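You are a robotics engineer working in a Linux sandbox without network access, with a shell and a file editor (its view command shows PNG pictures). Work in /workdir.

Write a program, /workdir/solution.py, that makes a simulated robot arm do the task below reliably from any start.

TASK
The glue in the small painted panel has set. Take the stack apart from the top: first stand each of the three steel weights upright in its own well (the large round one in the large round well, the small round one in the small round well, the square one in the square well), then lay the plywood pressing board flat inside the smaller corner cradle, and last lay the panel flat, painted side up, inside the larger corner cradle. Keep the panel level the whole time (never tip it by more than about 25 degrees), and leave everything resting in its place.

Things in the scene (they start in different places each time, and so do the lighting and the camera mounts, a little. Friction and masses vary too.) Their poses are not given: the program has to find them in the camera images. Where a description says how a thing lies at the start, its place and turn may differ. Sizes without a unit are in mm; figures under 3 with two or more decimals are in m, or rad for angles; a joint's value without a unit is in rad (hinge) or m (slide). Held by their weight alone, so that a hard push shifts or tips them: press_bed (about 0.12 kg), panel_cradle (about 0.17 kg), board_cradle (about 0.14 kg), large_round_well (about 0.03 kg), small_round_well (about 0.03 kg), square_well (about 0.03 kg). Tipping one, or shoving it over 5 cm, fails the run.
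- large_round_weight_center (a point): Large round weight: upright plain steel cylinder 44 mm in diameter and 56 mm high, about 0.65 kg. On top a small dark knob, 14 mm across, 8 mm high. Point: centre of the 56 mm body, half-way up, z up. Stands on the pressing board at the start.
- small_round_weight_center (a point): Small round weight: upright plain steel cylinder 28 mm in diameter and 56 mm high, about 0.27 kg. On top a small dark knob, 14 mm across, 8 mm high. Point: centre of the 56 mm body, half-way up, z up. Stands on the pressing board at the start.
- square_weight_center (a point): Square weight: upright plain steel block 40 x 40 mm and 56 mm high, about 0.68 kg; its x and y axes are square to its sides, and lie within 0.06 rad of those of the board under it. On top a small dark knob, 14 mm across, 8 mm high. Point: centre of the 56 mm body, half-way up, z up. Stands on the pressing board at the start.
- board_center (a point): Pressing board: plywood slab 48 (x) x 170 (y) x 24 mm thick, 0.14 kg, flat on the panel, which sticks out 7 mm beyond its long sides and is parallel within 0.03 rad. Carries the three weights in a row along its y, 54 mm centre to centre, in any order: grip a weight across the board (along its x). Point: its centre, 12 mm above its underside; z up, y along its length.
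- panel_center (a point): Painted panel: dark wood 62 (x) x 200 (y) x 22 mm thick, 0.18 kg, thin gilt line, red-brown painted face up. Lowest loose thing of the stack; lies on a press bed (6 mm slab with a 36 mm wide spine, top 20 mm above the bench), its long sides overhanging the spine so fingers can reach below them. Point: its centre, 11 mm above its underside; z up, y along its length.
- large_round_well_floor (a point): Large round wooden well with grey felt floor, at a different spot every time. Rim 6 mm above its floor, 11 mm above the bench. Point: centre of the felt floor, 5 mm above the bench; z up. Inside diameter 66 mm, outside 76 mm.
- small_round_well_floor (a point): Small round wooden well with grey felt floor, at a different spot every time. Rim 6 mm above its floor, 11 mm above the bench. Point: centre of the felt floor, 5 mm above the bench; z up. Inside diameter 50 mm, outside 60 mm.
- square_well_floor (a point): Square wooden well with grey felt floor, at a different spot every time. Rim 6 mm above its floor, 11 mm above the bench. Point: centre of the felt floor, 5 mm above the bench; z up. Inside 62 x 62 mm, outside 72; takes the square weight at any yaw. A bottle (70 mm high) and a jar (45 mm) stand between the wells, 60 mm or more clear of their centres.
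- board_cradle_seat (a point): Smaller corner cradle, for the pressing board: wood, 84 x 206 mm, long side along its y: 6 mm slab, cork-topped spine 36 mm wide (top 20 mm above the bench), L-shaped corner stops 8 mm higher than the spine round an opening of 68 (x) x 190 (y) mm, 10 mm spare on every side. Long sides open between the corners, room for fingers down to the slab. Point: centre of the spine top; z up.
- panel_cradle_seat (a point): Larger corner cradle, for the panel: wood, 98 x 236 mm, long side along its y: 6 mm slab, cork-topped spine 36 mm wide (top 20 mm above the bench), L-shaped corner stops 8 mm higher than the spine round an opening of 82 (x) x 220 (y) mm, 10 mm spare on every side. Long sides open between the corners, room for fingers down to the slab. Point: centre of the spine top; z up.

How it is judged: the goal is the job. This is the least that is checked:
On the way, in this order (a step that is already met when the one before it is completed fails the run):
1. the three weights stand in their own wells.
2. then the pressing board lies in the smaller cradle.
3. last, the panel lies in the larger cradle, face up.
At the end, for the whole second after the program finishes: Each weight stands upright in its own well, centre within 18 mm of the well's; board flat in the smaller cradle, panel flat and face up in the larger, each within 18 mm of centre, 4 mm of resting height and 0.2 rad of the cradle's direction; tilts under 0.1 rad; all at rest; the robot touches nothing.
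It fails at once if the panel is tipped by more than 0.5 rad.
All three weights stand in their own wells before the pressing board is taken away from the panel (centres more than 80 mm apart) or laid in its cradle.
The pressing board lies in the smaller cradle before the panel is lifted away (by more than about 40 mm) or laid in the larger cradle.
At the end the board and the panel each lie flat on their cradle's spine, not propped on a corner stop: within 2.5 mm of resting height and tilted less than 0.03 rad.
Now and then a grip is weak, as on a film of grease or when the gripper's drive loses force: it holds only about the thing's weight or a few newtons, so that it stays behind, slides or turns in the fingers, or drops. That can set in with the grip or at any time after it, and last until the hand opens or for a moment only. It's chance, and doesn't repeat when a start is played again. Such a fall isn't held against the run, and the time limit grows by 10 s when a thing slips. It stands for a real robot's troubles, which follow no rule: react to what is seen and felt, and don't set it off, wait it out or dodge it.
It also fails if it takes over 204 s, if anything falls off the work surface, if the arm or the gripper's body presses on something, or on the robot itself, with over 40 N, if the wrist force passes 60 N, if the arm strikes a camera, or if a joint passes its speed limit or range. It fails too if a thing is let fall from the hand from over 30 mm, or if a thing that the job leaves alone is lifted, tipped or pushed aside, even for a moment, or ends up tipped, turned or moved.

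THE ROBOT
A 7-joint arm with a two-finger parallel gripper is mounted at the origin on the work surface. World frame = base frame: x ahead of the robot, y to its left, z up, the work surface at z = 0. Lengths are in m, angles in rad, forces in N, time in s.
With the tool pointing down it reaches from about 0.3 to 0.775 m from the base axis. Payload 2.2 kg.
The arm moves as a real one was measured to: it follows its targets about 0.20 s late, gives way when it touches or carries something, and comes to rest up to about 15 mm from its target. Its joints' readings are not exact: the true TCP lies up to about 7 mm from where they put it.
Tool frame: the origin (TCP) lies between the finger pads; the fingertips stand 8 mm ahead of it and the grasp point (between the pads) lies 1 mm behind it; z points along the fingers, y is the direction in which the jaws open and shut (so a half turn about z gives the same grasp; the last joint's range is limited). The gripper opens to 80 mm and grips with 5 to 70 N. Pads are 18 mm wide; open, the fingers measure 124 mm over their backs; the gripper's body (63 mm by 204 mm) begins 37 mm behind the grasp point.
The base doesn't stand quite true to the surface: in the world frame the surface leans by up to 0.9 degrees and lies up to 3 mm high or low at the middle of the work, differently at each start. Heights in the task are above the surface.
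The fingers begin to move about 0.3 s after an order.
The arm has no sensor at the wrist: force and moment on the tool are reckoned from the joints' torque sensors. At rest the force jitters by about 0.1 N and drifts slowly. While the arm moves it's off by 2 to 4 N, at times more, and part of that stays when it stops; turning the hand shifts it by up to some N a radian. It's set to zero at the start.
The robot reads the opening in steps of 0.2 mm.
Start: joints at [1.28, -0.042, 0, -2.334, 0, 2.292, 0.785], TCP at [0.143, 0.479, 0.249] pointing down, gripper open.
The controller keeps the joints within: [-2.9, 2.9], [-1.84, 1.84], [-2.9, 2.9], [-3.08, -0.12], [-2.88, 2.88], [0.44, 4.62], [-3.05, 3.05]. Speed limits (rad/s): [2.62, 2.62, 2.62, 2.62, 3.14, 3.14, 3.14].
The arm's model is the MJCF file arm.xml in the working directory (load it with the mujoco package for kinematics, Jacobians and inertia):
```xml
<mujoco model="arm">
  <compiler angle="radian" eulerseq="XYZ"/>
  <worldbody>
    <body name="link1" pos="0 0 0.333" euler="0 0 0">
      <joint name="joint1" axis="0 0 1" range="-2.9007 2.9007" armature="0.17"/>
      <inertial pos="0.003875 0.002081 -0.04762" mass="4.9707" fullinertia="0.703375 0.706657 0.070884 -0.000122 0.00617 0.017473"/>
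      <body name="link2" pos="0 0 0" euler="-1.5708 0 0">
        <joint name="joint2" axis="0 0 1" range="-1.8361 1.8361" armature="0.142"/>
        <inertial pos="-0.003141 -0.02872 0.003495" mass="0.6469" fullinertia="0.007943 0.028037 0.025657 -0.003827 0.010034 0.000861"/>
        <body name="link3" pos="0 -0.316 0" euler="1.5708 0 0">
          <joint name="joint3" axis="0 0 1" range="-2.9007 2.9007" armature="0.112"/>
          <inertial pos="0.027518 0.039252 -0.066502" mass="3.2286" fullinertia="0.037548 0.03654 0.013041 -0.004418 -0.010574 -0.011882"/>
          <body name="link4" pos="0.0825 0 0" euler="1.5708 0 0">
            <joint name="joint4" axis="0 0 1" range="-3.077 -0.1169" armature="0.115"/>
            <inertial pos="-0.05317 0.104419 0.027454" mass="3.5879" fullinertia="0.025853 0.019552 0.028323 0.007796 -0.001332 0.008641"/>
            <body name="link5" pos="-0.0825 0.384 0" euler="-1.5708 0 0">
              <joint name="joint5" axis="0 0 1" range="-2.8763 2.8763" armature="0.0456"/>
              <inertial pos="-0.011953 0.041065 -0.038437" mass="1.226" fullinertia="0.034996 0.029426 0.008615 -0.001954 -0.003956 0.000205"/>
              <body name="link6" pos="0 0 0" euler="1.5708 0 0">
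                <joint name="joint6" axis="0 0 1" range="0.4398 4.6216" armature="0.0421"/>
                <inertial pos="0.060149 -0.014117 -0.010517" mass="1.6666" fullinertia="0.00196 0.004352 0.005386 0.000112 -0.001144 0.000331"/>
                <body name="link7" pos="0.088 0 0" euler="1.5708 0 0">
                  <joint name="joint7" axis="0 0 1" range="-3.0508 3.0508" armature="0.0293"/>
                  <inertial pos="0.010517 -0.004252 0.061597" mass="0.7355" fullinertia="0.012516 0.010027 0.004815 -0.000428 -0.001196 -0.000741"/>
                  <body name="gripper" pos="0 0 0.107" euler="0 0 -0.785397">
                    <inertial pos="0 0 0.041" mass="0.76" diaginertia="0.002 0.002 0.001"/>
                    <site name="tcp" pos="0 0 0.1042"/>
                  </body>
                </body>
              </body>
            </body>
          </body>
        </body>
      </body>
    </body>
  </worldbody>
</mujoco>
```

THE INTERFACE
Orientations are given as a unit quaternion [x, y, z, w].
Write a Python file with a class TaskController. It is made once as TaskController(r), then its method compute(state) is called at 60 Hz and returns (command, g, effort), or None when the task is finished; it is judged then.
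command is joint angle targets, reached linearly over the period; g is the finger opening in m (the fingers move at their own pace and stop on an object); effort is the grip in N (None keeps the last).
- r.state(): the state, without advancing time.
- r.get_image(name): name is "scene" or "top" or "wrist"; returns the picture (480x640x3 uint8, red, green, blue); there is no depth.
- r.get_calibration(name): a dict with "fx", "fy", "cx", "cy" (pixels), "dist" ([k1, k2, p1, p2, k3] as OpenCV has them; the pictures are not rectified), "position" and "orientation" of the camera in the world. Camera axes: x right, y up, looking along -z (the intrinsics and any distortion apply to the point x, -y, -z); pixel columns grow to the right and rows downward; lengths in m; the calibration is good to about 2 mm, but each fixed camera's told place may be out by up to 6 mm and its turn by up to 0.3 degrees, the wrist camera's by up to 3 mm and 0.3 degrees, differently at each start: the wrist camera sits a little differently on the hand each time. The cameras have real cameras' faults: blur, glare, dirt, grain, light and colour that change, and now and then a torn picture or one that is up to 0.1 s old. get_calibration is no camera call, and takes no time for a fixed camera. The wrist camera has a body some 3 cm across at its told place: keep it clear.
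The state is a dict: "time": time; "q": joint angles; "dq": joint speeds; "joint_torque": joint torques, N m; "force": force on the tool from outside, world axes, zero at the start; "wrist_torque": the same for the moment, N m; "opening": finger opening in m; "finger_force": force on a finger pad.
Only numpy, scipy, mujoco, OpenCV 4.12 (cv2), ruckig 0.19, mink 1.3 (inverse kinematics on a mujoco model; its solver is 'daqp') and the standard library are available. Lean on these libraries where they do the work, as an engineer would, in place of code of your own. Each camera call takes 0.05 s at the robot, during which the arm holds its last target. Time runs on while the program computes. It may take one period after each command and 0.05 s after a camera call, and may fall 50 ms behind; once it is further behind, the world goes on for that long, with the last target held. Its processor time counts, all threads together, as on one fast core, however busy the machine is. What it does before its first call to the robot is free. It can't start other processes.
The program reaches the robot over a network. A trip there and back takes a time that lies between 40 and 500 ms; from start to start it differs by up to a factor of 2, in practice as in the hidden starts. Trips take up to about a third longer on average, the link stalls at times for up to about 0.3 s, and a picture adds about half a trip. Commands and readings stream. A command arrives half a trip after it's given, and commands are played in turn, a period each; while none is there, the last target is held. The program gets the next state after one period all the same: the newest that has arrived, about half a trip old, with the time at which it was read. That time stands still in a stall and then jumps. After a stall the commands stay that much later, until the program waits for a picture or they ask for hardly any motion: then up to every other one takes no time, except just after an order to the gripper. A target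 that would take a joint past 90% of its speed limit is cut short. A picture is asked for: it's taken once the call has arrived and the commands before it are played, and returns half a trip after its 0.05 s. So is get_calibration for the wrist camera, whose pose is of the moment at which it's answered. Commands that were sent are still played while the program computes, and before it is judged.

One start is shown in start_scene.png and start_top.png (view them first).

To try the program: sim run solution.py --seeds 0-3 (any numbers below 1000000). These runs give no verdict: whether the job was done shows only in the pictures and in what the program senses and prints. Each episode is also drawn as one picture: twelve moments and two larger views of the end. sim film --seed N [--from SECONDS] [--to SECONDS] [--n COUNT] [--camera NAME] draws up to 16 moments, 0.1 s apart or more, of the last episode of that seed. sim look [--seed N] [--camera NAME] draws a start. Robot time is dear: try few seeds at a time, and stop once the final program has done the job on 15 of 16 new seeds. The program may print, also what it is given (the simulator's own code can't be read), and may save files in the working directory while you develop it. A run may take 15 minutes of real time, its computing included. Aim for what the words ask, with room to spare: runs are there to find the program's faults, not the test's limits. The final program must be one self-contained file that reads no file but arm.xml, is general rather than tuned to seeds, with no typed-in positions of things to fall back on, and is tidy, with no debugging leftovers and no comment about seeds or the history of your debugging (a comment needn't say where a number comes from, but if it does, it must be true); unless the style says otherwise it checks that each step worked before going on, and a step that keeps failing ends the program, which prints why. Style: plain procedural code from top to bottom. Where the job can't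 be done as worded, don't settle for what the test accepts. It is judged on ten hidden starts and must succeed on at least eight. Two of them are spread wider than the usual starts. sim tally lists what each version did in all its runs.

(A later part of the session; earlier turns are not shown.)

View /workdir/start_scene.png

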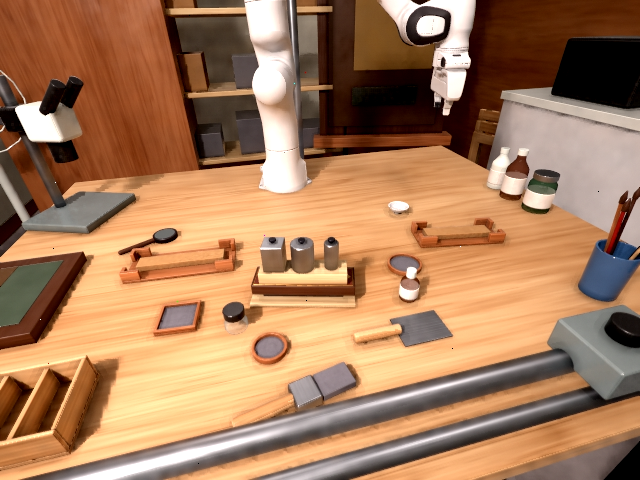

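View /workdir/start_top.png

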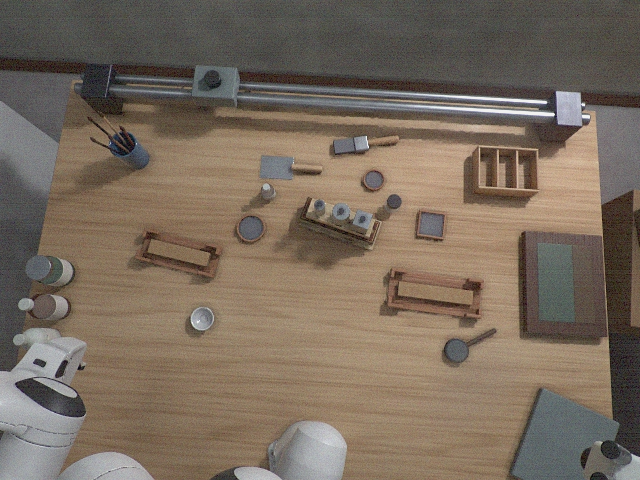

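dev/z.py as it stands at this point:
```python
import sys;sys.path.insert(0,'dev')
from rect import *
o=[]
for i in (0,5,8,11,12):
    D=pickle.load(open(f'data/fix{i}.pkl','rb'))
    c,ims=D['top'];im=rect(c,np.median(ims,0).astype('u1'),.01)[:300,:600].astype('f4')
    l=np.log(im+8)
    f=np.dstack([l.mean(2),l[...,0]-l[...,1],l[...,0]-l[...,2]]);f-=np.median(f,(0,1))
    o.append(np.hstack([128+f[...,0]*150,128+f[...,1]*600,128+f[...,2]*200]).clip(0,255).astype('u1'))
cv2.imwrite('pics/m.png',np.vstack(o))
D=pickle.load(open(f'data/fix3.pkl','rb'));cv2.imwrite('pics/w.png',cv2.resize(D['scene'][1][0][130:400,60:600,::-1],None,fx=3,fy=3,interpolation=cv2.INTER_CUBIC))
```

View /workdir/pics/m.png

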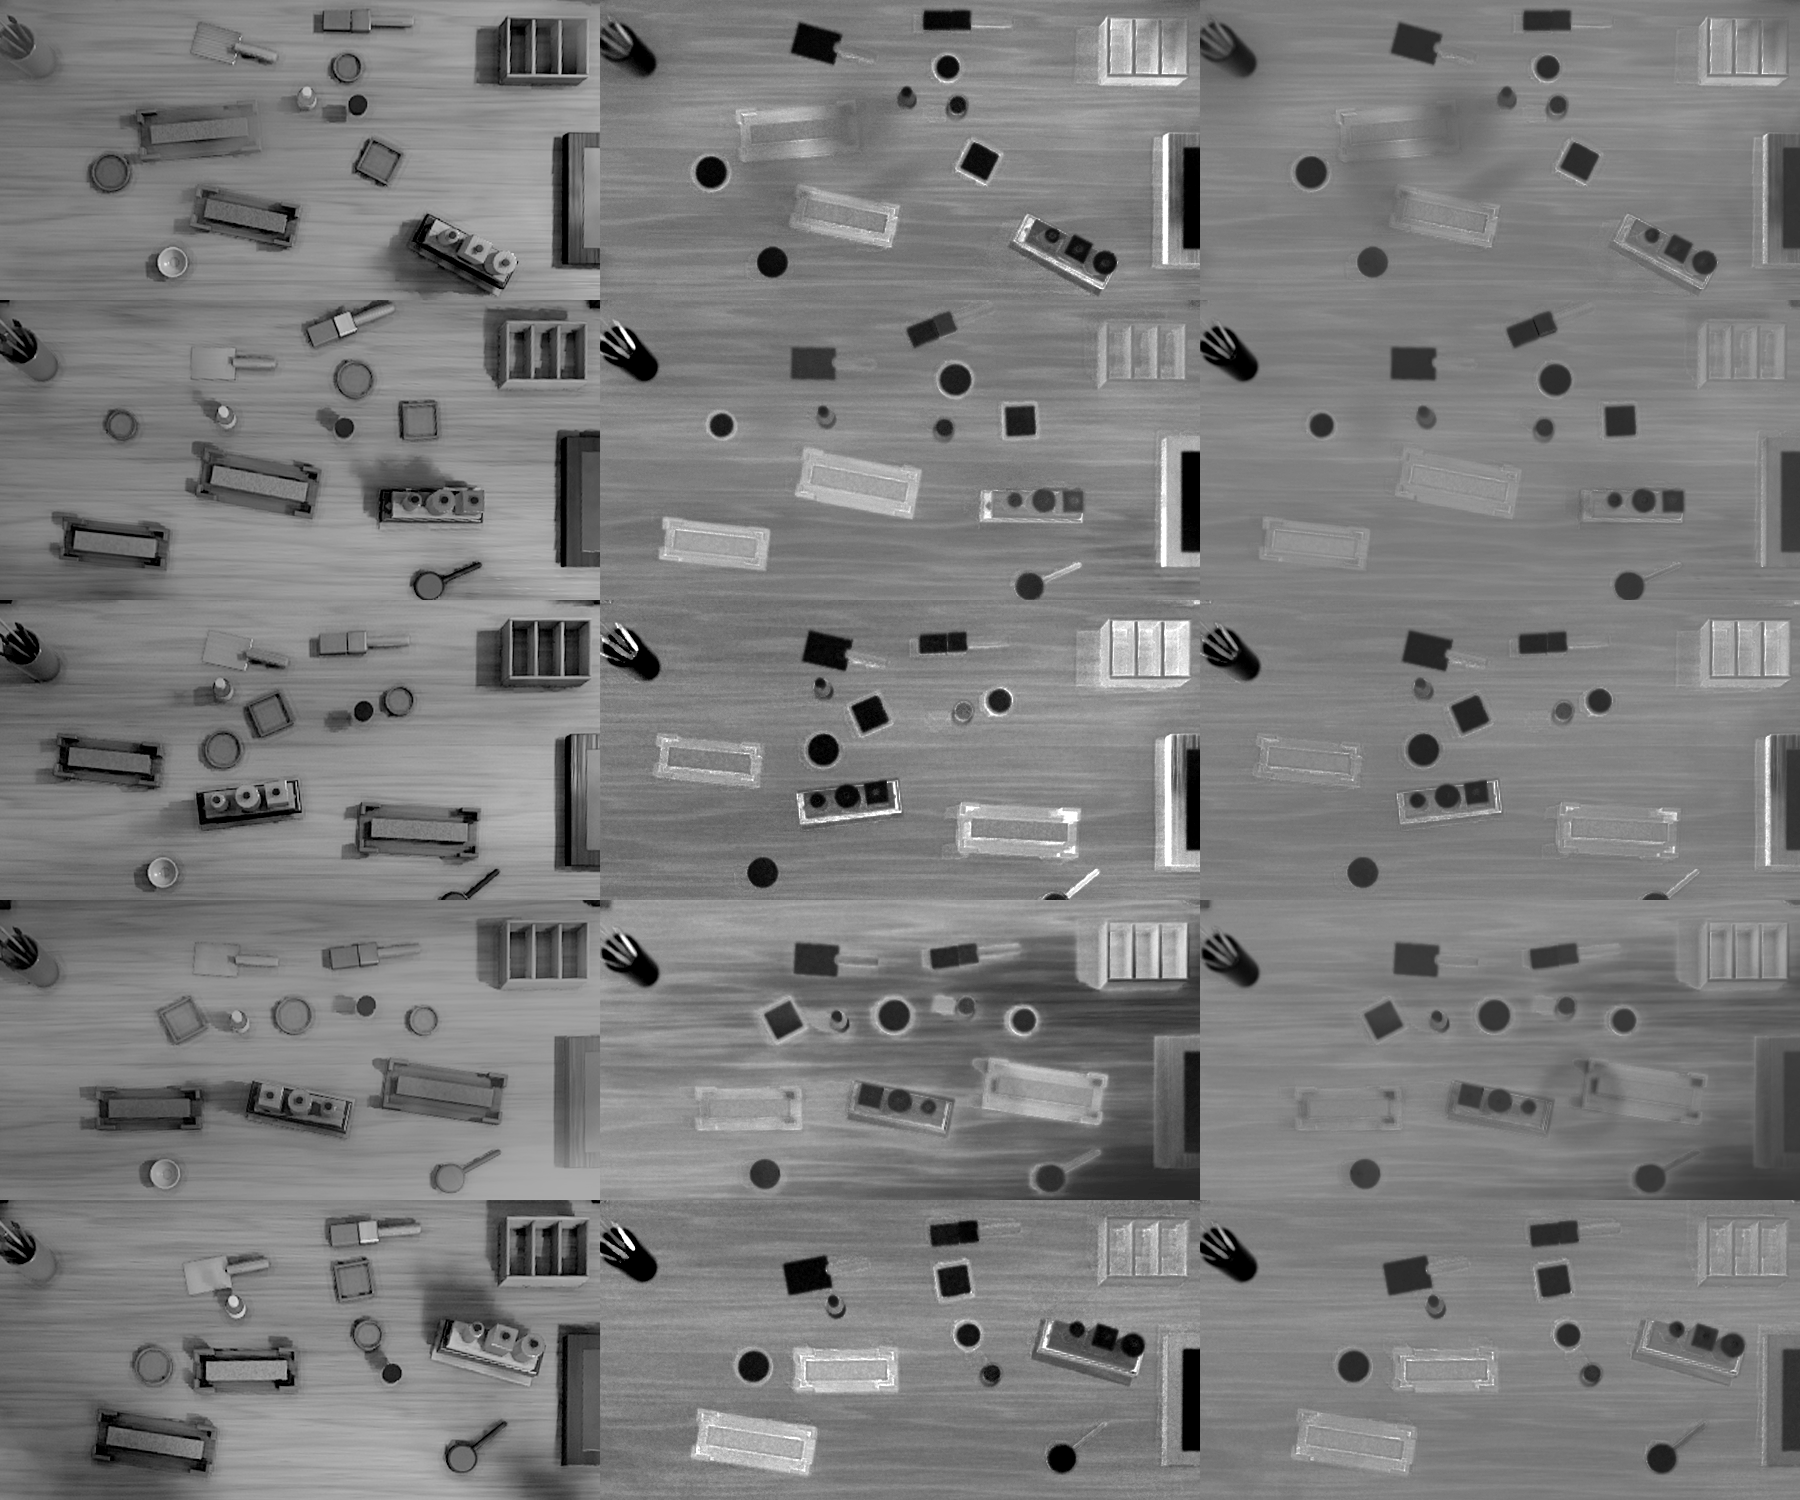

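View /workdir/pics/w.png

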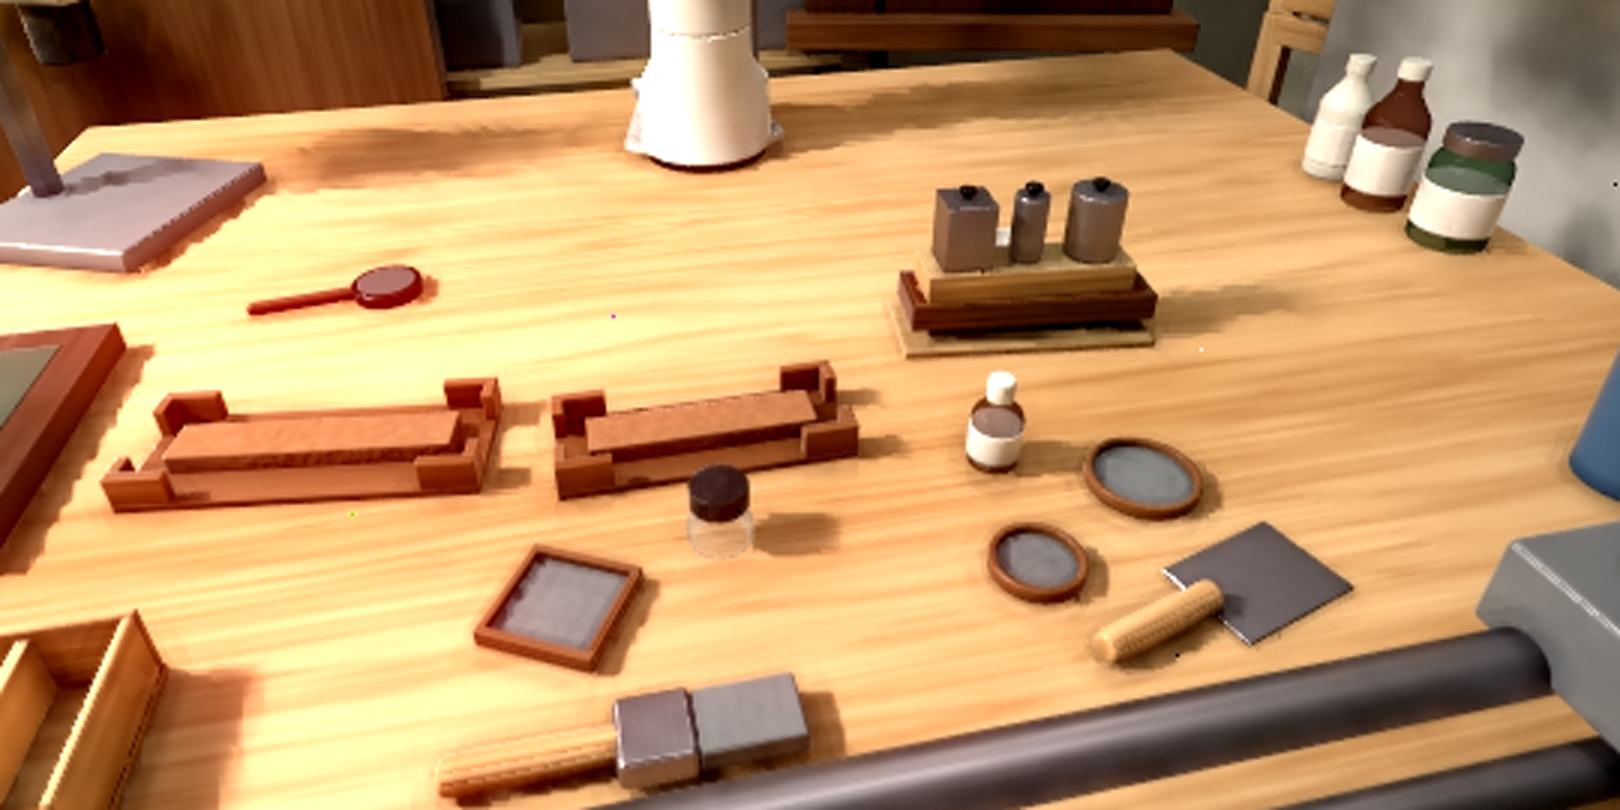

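```bash
cd /workdir; cat > dev/coarse.py <<'E'
import cv2, numpy as np, itertools
from scipy.spatial.transform import Rotation
cv2.setNumThreads(1)
def rot2(a): return np.array([[np.cos(a),-np.sin(a)],[np.sin(a),np.cos(a)]])
def rectangle(w,l,x=0.,y=0.): return np.array([[1,1],[-1,1],[-1,-1],[1,-1]])*[w/2,l/2]+[x,y]
def circle(d,x=0.,y=0.,n=32):
    a=np.arange(n)*2*np.pi/n
    return np.c_[np.cos(a),np.sin(a)]*d/2+[x,y]
def camera(cal):
    return dict(p=np.array(cal['position']),R=Rotation.from_quat(cal['orientation']).as_matrix()*[1,-1,-1],f=np.array([cal['fx'],cal['fy']]),c=np.array([cal['cx'],cal['cy']]),dist=np.array(cal['dist']))
def project(cam,P):
    Q=(P-cam['p'])@cam['R']
    x,y=Q[...,0]/Q[...,2],Q[...,1]/Q[...,2]
    k1,k2,p1,p2,k3=cam['dist']; r=np.minimum(x*x+y*y,1.2); g=1+r*(k1+r*(k2+r*k3))
    return np.stack([x*g+2*p1*x*y+p2*(r+2*x*x),y*g+p1*(r+2*y*y)+2*p2*x*y],-1)*cam['f']+cam['c']
def features(im):
    l=np.log(im.astype('f4')+8)
    return np.dstack([l.mean(2),3*(l[...,0]-l[...,1]),1.3*(l[...,0]-l[...,2])])
def plan(cam,f,z,lo,hi,s):
    X,Y=np.meshgrid(np.arange(lo[0],hi[0],s),np.arange(lo[1],hi[1],s))
    return cv2.remap(f,project(cam,np.dstack([X,Y,0*X+z])).astype('f4'),None,cv2.INTER_LINEAR,borderMode=cv2.BORDER_REPLICATE)
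def template(layers,yaw,s,margin=.012):
    P=[p@rot2(yaw).T for p,_ in layers]
    h=np.ceil((np.abs(np.vstack(P)).max(0)+margin)/s).astype(int)
    k=4;t=np.zeros(((2*h[1]+1)*k,(2*h[0]+1)*k,3),'f4')
    for p,(_,c) in zip(P,layers):
        cv2.fillConvexPoly(t,np.round(((p/s+h+.5)*k-.5)*16).astype('i4'),c,shift=4)
    return cv2.resize(t,tuple(2*h+1),interpolation=cv2.INTER_AREA),h
def match(view,layers,yaws,s):
    best=np.full(view.shape[:2],-1.,'f4');arg=np.zeros(view.shape[:2])
    for a in yaws:
        t,h=template(layers,a,s)
        m=np.pad(cv2.matchTemplate(view,t,cv2.TM_CCOEFF_NORMED),((h[1],)*2,(h[0],)*2),constant_values=-1)
        arg[m>best]=a;best=np.maximum(best,m)
    return best,arg
FELT=(-.2,-.75,-.75);RIM=(-.35,.35,.1);WOOD=(-.4,.35,.12);CORK=(-.03,.18,.08);STEEL=(-.15,-.75,-.75);KNOB=(-.8,-.6,-.7);PLY=(0.05,-.15,0);DARK=(-.9,.3,-.1)
T={
'large':(.008,[(circle(.076),RIM),(circle(.066),FELT)],[0]),
'small':(.008,[(circle(.060),RIM),(circle(.050),FELT)],[0]),
'square':(.008,[(rectangle(.072,.072),RIM),(rectangle(.062,.062),FELT)],np.radians(np.arange(0,90,7.5))),
'bc':(.018,[(rectangle(.084,.206),WOOD),(rectangle(.036,.16),CORK)],np.radians(np.arange(-90,90,5))),
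'pc':(.018,[(rectangle(.098,.236),WOOD),(rectangle(.036,.19),CORK)],np.radians(np.arange(-90,90,5))),
'stack':(.115,[(rectangle(.062,.2),(-.4,.1,0))]+[(circle(.040,0,y),STEEL) for y in (-.054,0,.054)]+[(circle(.014,0,y),KNOB) for y in (-.054,0,.054)],np.radians(np.arange(-90,90,5))),
'bottle':(.06,[(circle(.032),(-.2,-.2,-.35)),(circle(.016),(.3,-.7,-.7))],[0]),
'jar':(.045,[(circle(.036),(-1,-.5,-.7))],[0]),
}
if __name__=='__main__':
    import pickle,time
    lo,hi,s=np.array([.18,-.58]),np.array([.86,.58]),.0025
    o=[];res={}
    for i in range(16):
        D=pickle.load(open(f'data/fix{i}.pkl','rb'));c,ims=D['top'];cam=camera(c);im=np.median(ims,0);f=features(im)
        t0=time.time();line='';im=im.astype('u1').copy()
        for n,(z,L,Y) in T.items():
            b,a=match(plan(cam,f,z,lo,hi,s),L,Y,s)
            line+=f' {n}'
            for k in range(2):
                _,v,_,loc=cv2.minMaxLoc(b);p=lo+np.array(loc)*s;yaw=a[loc[1],loc[0]]
                line+=' %.2f'%v
                if k==0:
                    res[i,n]=(*p,yaw)
                    P=L[0][0]@rot2(yaw).T+p;uv=project(cam,np.c_[P,0*P[:,0]+z]).astype('i4')
                    cv2.polylines(im,[uv],True,(0,255,0));cv2.putText(im,n,tuple(uv[0]),0,.4,(0,0,255))
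                cv2.circle(b,loc,20,-1,-1)
        print(i,line,'%.1fs'%(time.time()-t0));o.append(im[120:400,80:560,::-1])
    cv2.imwrite('pics/m.png',np.vstack([np.hstack(o[i:i+4]) for i in range(0,16,4)]))
E
python dev/coarse.py
```

View /workdir/pics/m.png

```text
0  large 0.90 0.79 small 0.85 0.66 square 0.86 0.80 bc 0.71 0.46 pc 0.61 0.48 stack 0.54 0.53 bottle 0.62 0.61 jar 0.88 0.58 7.6s
1  large 0.91 0.85 small 0.89 0.73 square 0.90 0.80 bc 0.72 0.58 pc 0.74 0.58 stack 0.56 0.50 bottle 0.64 0.58 jar 0.88 0.53 8.7s
2  large 0.89 0.80 small 0.84 0.65 square 0.86 0.81 bc 0.68 0.62 pc 0.79 0.60 stack 0.56 0.55 bottle 0.57 0.54 jar 0.88 0.51 8.8s
3  large 0.88 0.74 small 0.86 0.63 square 0.79 0.78 bc 0.68 0.47 pc 0.68 0.54 stack 0.54 0.52 bottle 0.59 0.52 jar 0.77 0.44 9.4s
4  large 0.83 0.78 small 0.88 0.72 square 0.83 0.72 bc 0.63 0.53 pc 0.71 0.54 stack 0.58 0.56 bottle 0.57 0.56 jar 0.85 0.45 9.3s
5  large 0.90 0.80 small 0.91 0.71 square 0.86 0.80 bc 0.79 0.62 pc 0.81 0.62 stack 0.49 0.49 bottle 0.61 0.60 jar 0.88 0.56 9.7s
6  large 0.84 0.79 small 0.82 0.74 square 0.83 0.74 bc 0.71 0.44 pc 0.60 0.55 stack 0.45 0.43 bottle 0.59 0.59 jar 0.87 0.43 9.3s
7  large 0.89 0.82 small 0.88 0.74 square 0.89 0.81 bc 0.57 0.56 pc 0.74 0.57 stack 0.50 0.44 bottle 0.60 0.51 jar 0.86 0.44 10.0s
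8  large 0.90 0.81 small 0.85 0.73 square 0.89 0.81 bc 0.71 0.46 pc 0.66 0.60 stack 0.55 0.55 bottle 0.56 0.50 jar 0.85 0.41 9.7s
9  large 0.89 0.83 small 0.88 0.68 square 0.88 0.80 bc 0.75 0.56 pc 0.78 0.62 stack 0.52 0.51 bottle 0.62 0.53 jar 0.87 0.40 9.6s
10  large 0.85 0.82 small 0.89 0.73 square 0.88 0.74 bc 0.77 0.57 pc 0.78 0.64 stack 0.51 0.47 bottle 0.63 0.61 jar 0.89 0.51 9.4s
11  large 0.87 0.81 small 0.73 0.63 square 0.86 0.75 bc 0.60 0.58 pc 0.74 0.55 stack 0.57 0.48 bottle 0.58 0.50 jar 0.85 0.53 10.4s
12  large 0.90 0.81 small 0.84 0.71 square 0.86 0.82 bc 0.69 0.56 pc 0.73 0.56 stack 0.51 0.51 bottle 0.56 0.51 jar 0.88 0.49 9.6s
13  large 0.91 0.82 small 0.88 0.71 square 0.90 0.84 bc 0.64 0.58 pc 0.77 0.58 stack 0.58 0.57 bottle 0.63 0.60 jar 0.87 0.46 9.8s
14  large 0.88 0.81 small 0.88 0.73 square 0.88 0.78 bc 0.80 0.52 pc 0.68 0.63 stack 0.58 0.49 bottle 0.59 0.56 jar 0.84 0.46 9.3s
15  large 0.91 0.81 small 0.88 0.70 square 0.87 0.82 bc 0.76 0.55 pc 0.71 0.65 stack 0.55 0.48 bottle 0.62 0.57 jar 0.78 0.43 9.1s
```

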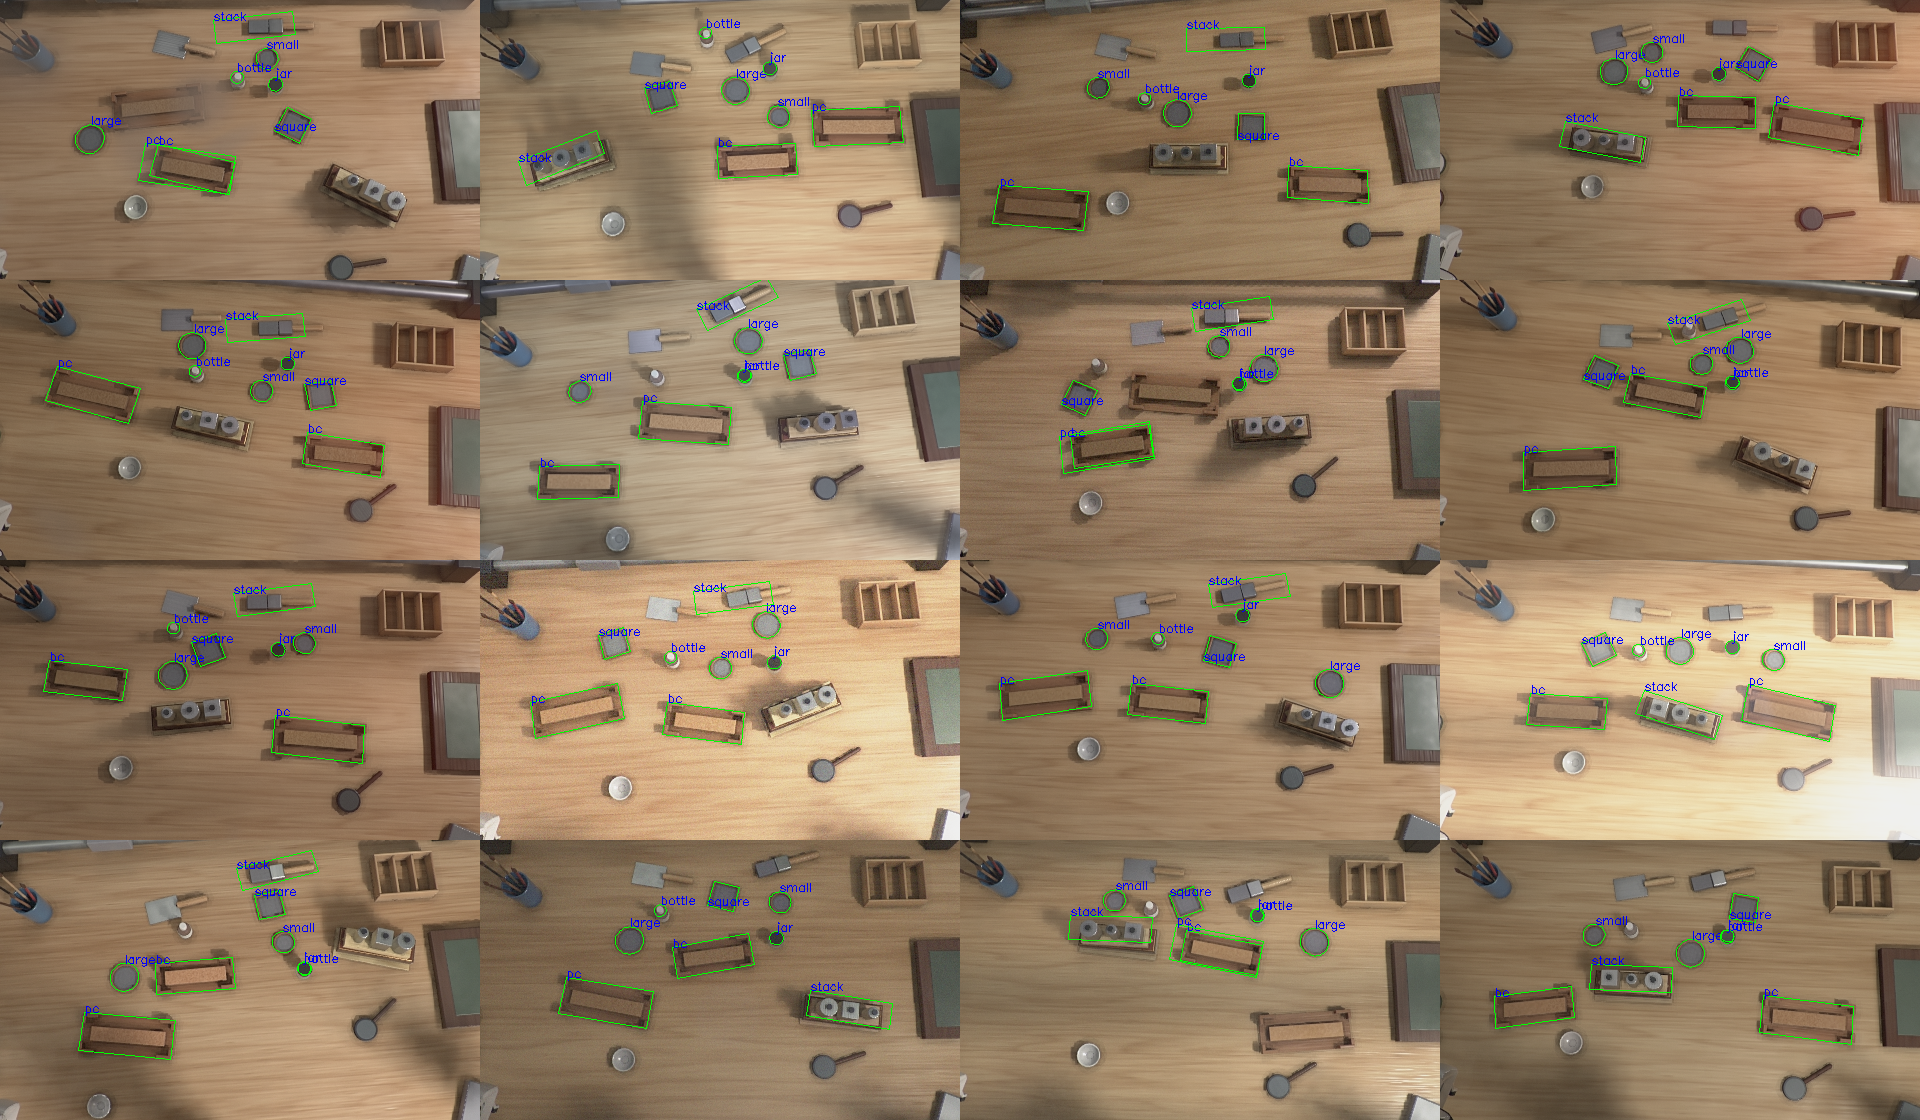

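```bash
cd /workdir; cat > dev/coarse2.py <<'E'
import sys;sys.path.insert(0,'dev')
from coarse import *
from scipy import ndimage
LO,HI=np.array([.18,-.58]),np.array([.86,.58])
def peaks(b,a,s,n=4,r=.05):
    out=[];b=b.copy()
    for k in range(n):
        _,v,_,loc=cv2.minMaxLoc(b);out.append((v,np.r_[LO+np.array(loc)*s,a[loc[1],loc[0]]]));cv2.circle(b,loc,int(r/s),-1,-1)
    return out
def survey(cam,im):
    f=features(im);C={}
    f=f-cv2.GaussianBlur(f,(0,0),12)
    fs=cv2.GaussianBlur(f,(0,0),.8)
    for n,(z,L,Y) in T.items():
        if n=='stack':continue
        s=.005 if n in('bc','pc') else .003
        if n in('bc','pc'):Y=np.radians(np.arange(-90,90,6))
        if n=='square':Y=np.radians(np.arange(0,90,15))
        C[n]=peaks(*match(plan(cam,fs if s>.004 else f,z,LO,HI,s),L,Y,s),s)
    s=.0025
    v=plan(cam,f,.126,LO,HI,s)
    t,h=template([(circle(.032),(0,-.75,-.75)),(circle(.014),(-.8,-.75,-.75))],0,s,0)
    t,h=template([(circle(.04),(0,0,0)),(circle(.014),(-1,0,0))],0,s,-.008)
    knob=np.pad(cv2.matchTemplate(v[...,0].copy(),t[...,0].copy(),cv2.TM_CCOEFF_NORMED),h[0])
    grey=cv2.GaussianBlur(-v[...,2],(0,0),3); grey=np.clip(grey/np.percentile(grey,99),0,1)
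    K=cv2.dilate(np.maximum(knob,0)*np.sqrt(grey),np.ones((3,3)))
    Y=np.radians(np.arange(-90,90,3))
    S=[]
    for a in Y:
        d=rot2(a)@[0,.054]/s
        sh=[cv2.warpAffine(K,np.c_[np.eye(2),k*d],K.shape[::-1]) for k in(-1,1)]
        S.append(np.cbrt(K*sh[0]*sh[1]))
    S=np.array(S)
    C['stack']=peaks(S.max(0),Y[S.argmax(0)],s)
    return C
def assign(C):
    out={}
    for grp,gap in ((('stack','bc','pc'),.085),(('large','small','square'),.06),(('jar','bottle'),.04)):
        best=-9
        for combo in itertools.product(*[C[n] for n in grp]):
            P=[c[1][:2] for c in combo]
            if all(np.linalg.norm(a-b)>gap for a,b in itertools.combinations(P,2)) and all(np.linalg.norm(a-b[:2])>.05 for a in P for b in out.values()) and sum(c[0] for c in combo)>best:
                best=sum(c[0] for c in combo);pick=combo
        out.update({n:c[1] for n,c in zip(grp,pick)})
    return out
if __name__=='__main__':
    import pickle,time
    o=[]
    for i in range(16):
        D=pickle.load(open(f'data/fix{i}.pkl','rb'));c,ims=D['top'];cam=camera(c);im=np.median(ims,0)
        t0=time.time();C=survey(cam,im);A=assign(C);im=im.astype('u1').copy()
        print(i,' '.join(f'{n} '+' '.join('%.2f'%c[0]+('*' if c[1] is A[n] else '') for c in C[n][:3]) for n in C),'%.1fs'%(time.time()-t0))
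        for n,p in A.items():
            z,L,_=T[n]
            P=L[0][0]@rot2(p[2]).T+p[:2];uv=project(cam,np.c_[P,0*P[:,0]+z]).astype('i4')
            cv2.polylines(im,[uv],True,(0,255,0));cv2.putText(im,n,tuple(uv[0]),0,.4,(0,0,255))
        o.append(im[120:400,80:560,::-1])
    cv2.imwrite('pics/m.png',np.vstack([np.hstack(o[i:i+4]) for i in range(0,16,4)]))
E
python dev/coarse2.py
```

View /workdir/pics/m.png

```text
0 large 0.88* 0.76 0.72 small 0.86* 0.67 0.65 square 0.83* 0.77 0.70 bc 0.68* 0.51 0.45 pc 0.58 0.55* 0.43 bottle 0.64* 0.63 0.53 jar 0.88* 0.60 0.49 stack 0.79* 0.29 0.24 7.5s
1 large 0.89* 0.83 0.78 small 0.88* 0.73 0.66 square 0.88* 0.77 0.71 bc 0.72* 0.55 0.43 pc 0.75* 0.60 0.55 bottle 0.62* 0.58 0.58 jar 0.89* 0.53 0.51 stack 0.74* 0.36 0.29 3.8s
2 large 0.88* 0.78 0.74 small 0.85* 0.63 0.61 square 0.82* 0.78 0.67 bc 0.66* 0.54 0.46 pc 0.73* 0.56 0.54 bottle 0.58* 0.53 0.52 jar 0.90* 0.52 0.46 stack 0.88* 0.39 0.24 2.8s
3 large 0.86* 0.70 0.68 small 0.84* 0.64 0.63 square 0.75 0.75* 0.67 bc 0.71* 0.48 0.43 pc 0.63* 0.57 0.42 bottle 0.60* 0.51 0.51 jar 0.78* 0.48 0.46 stack 0.84* 0.40 0.30 2.9s
4 large 0.83* 0.75 0.72 small 0.86* 0.71 0.63 square 0.79* 0.69 0.66 bc 0.65* 0.49 0.45 pc 0.67* 0.54 0.48 bottle 0.56 0.56* 0.54 jar 0.86* 0.47 0.44 stack 0.86* 0.37 0.28 2.7s
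5 large 0.89* 0.78 0.69 small 0.91* 0.70 0.64 square 0.82* 0.77 0.65 bc 0.78* 0.55 0.50 pc 0.76* 0.60 0.55 bottle 0.62 0.60* 0.54 jar 0.89* 0.59 0.50 stack 0.87* 0.45 0.44 3.0s
6 large 0.81* 0.76 0.70 small 0.79* 0.74 0.56 square 0.80* 0.68 0.64 bc 0.70* 0.45 0.43 pc 0.54* 0.54 0.38 bottle 0.62* 0.60 0.49 jar 0.87* 0.47 0.45 stack 0.90* 0.35 0.20 3.0s
7 large 0.89* 0.79 0.70 small 0.88* 0.72 0.65 square 0.87* 0.79 0.65 bc 0.54* 0.53 0.47 pc 0.75* 0.55 0.53 bottle 0.60 0.51 0.50 jar 0.87* 0.49 0.49 stack 0.79* 0.40 0.29 2.8s
8 large 0.89* 0.79 0.73 small 0.83* 0.72 0.62 square 0.85* 0.78 0.67 bc 0.69* 0.44 0.43 pc 0.64* 0.58 0.47 bottle 0.55* 0.52 0.50 jar 0.84* 0.42 0.42 stack 0.88* 0.37 0.34 2.9s
9 large 0.88* 0.81 0.74 small 0.88* 0.67 0.62 square 0.86* 0.78 0.66 bc 0.72* 0.51 0.47 pc 0.73* 0.58 0.55 bottle 0.61* 0.53 0.53 jar 0.86* 0.39 0.38 stack 0.88* 0.47 0.44 3.0s
10 large 0.83* 0.79 0.76 small 0.88* 0.71 0.66 square 0.86* 0.70 0.68 bc 0.77* 0.51 0.49 pc 0.73* 0.61 0.51 bottle 0.63* 0.61 0.57 jar 0.87* 0.52 0.49 stack 0.77* 0.42 0.32 3.4s
11 large 0.84* 0.78 0.76 small 0.75* 0.66 0.62 square 0.83* 0.70 0.68 bc 0.60* 0.51 0.47 pc 0.69* 0.54 0.53 bottle 0.59* 0.52 0.50 jar 0.86* 0.53 0.51 stack 0.89* 0.40 0.31 3.1s
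12 large 0.88* 0.78 0.75 small 0.83* 0.70 0.66 square 0.82* 0.76 0.67 bc 0.66* 0.53 0.44 pc 0.75* 0.56 0.49 bottle 0.57 0.51 0.50 jar 0.89* 0.52 0.45 stack 0.83* 0.37 0.25 3.2s
13 large 0.91* 0.78 0.78 small 0.87* 0.69 0.68 square 0.86* 0.81 0.70 bc 0.61* 0.54 0.47 pc 0.75* 0.50 0.50 bottle 0.63* 0.61 0.52 jar 0.88* 0.46 0.46 stack 0.82* 0.54 0.37 3.1s
14 large 0.86* 0.79 0.67 small 0.88* 0.71 0.67 square 0.84* 0.73 0.68 bc 0.76* 0.51 0.45 pc 0.61* 0.60 0.47 bottle 0.60 0.57* 0.55 jar 0.84* 0.55 0.46 stack 0.85* 0.34 0.31 3.2s
15 large 0.90* 0.79 0.67 small 0.89* 0.69 0.63 square 0.83* 0.78 0.67 bc 0.76* 0.51 0.50 pc 0.68* 0.63 0.50 bottle 0.63 0.56* 0.55 jar 0.77* 0.42 0.42 stack 0.86* 0.40 0.25 3.2s
```

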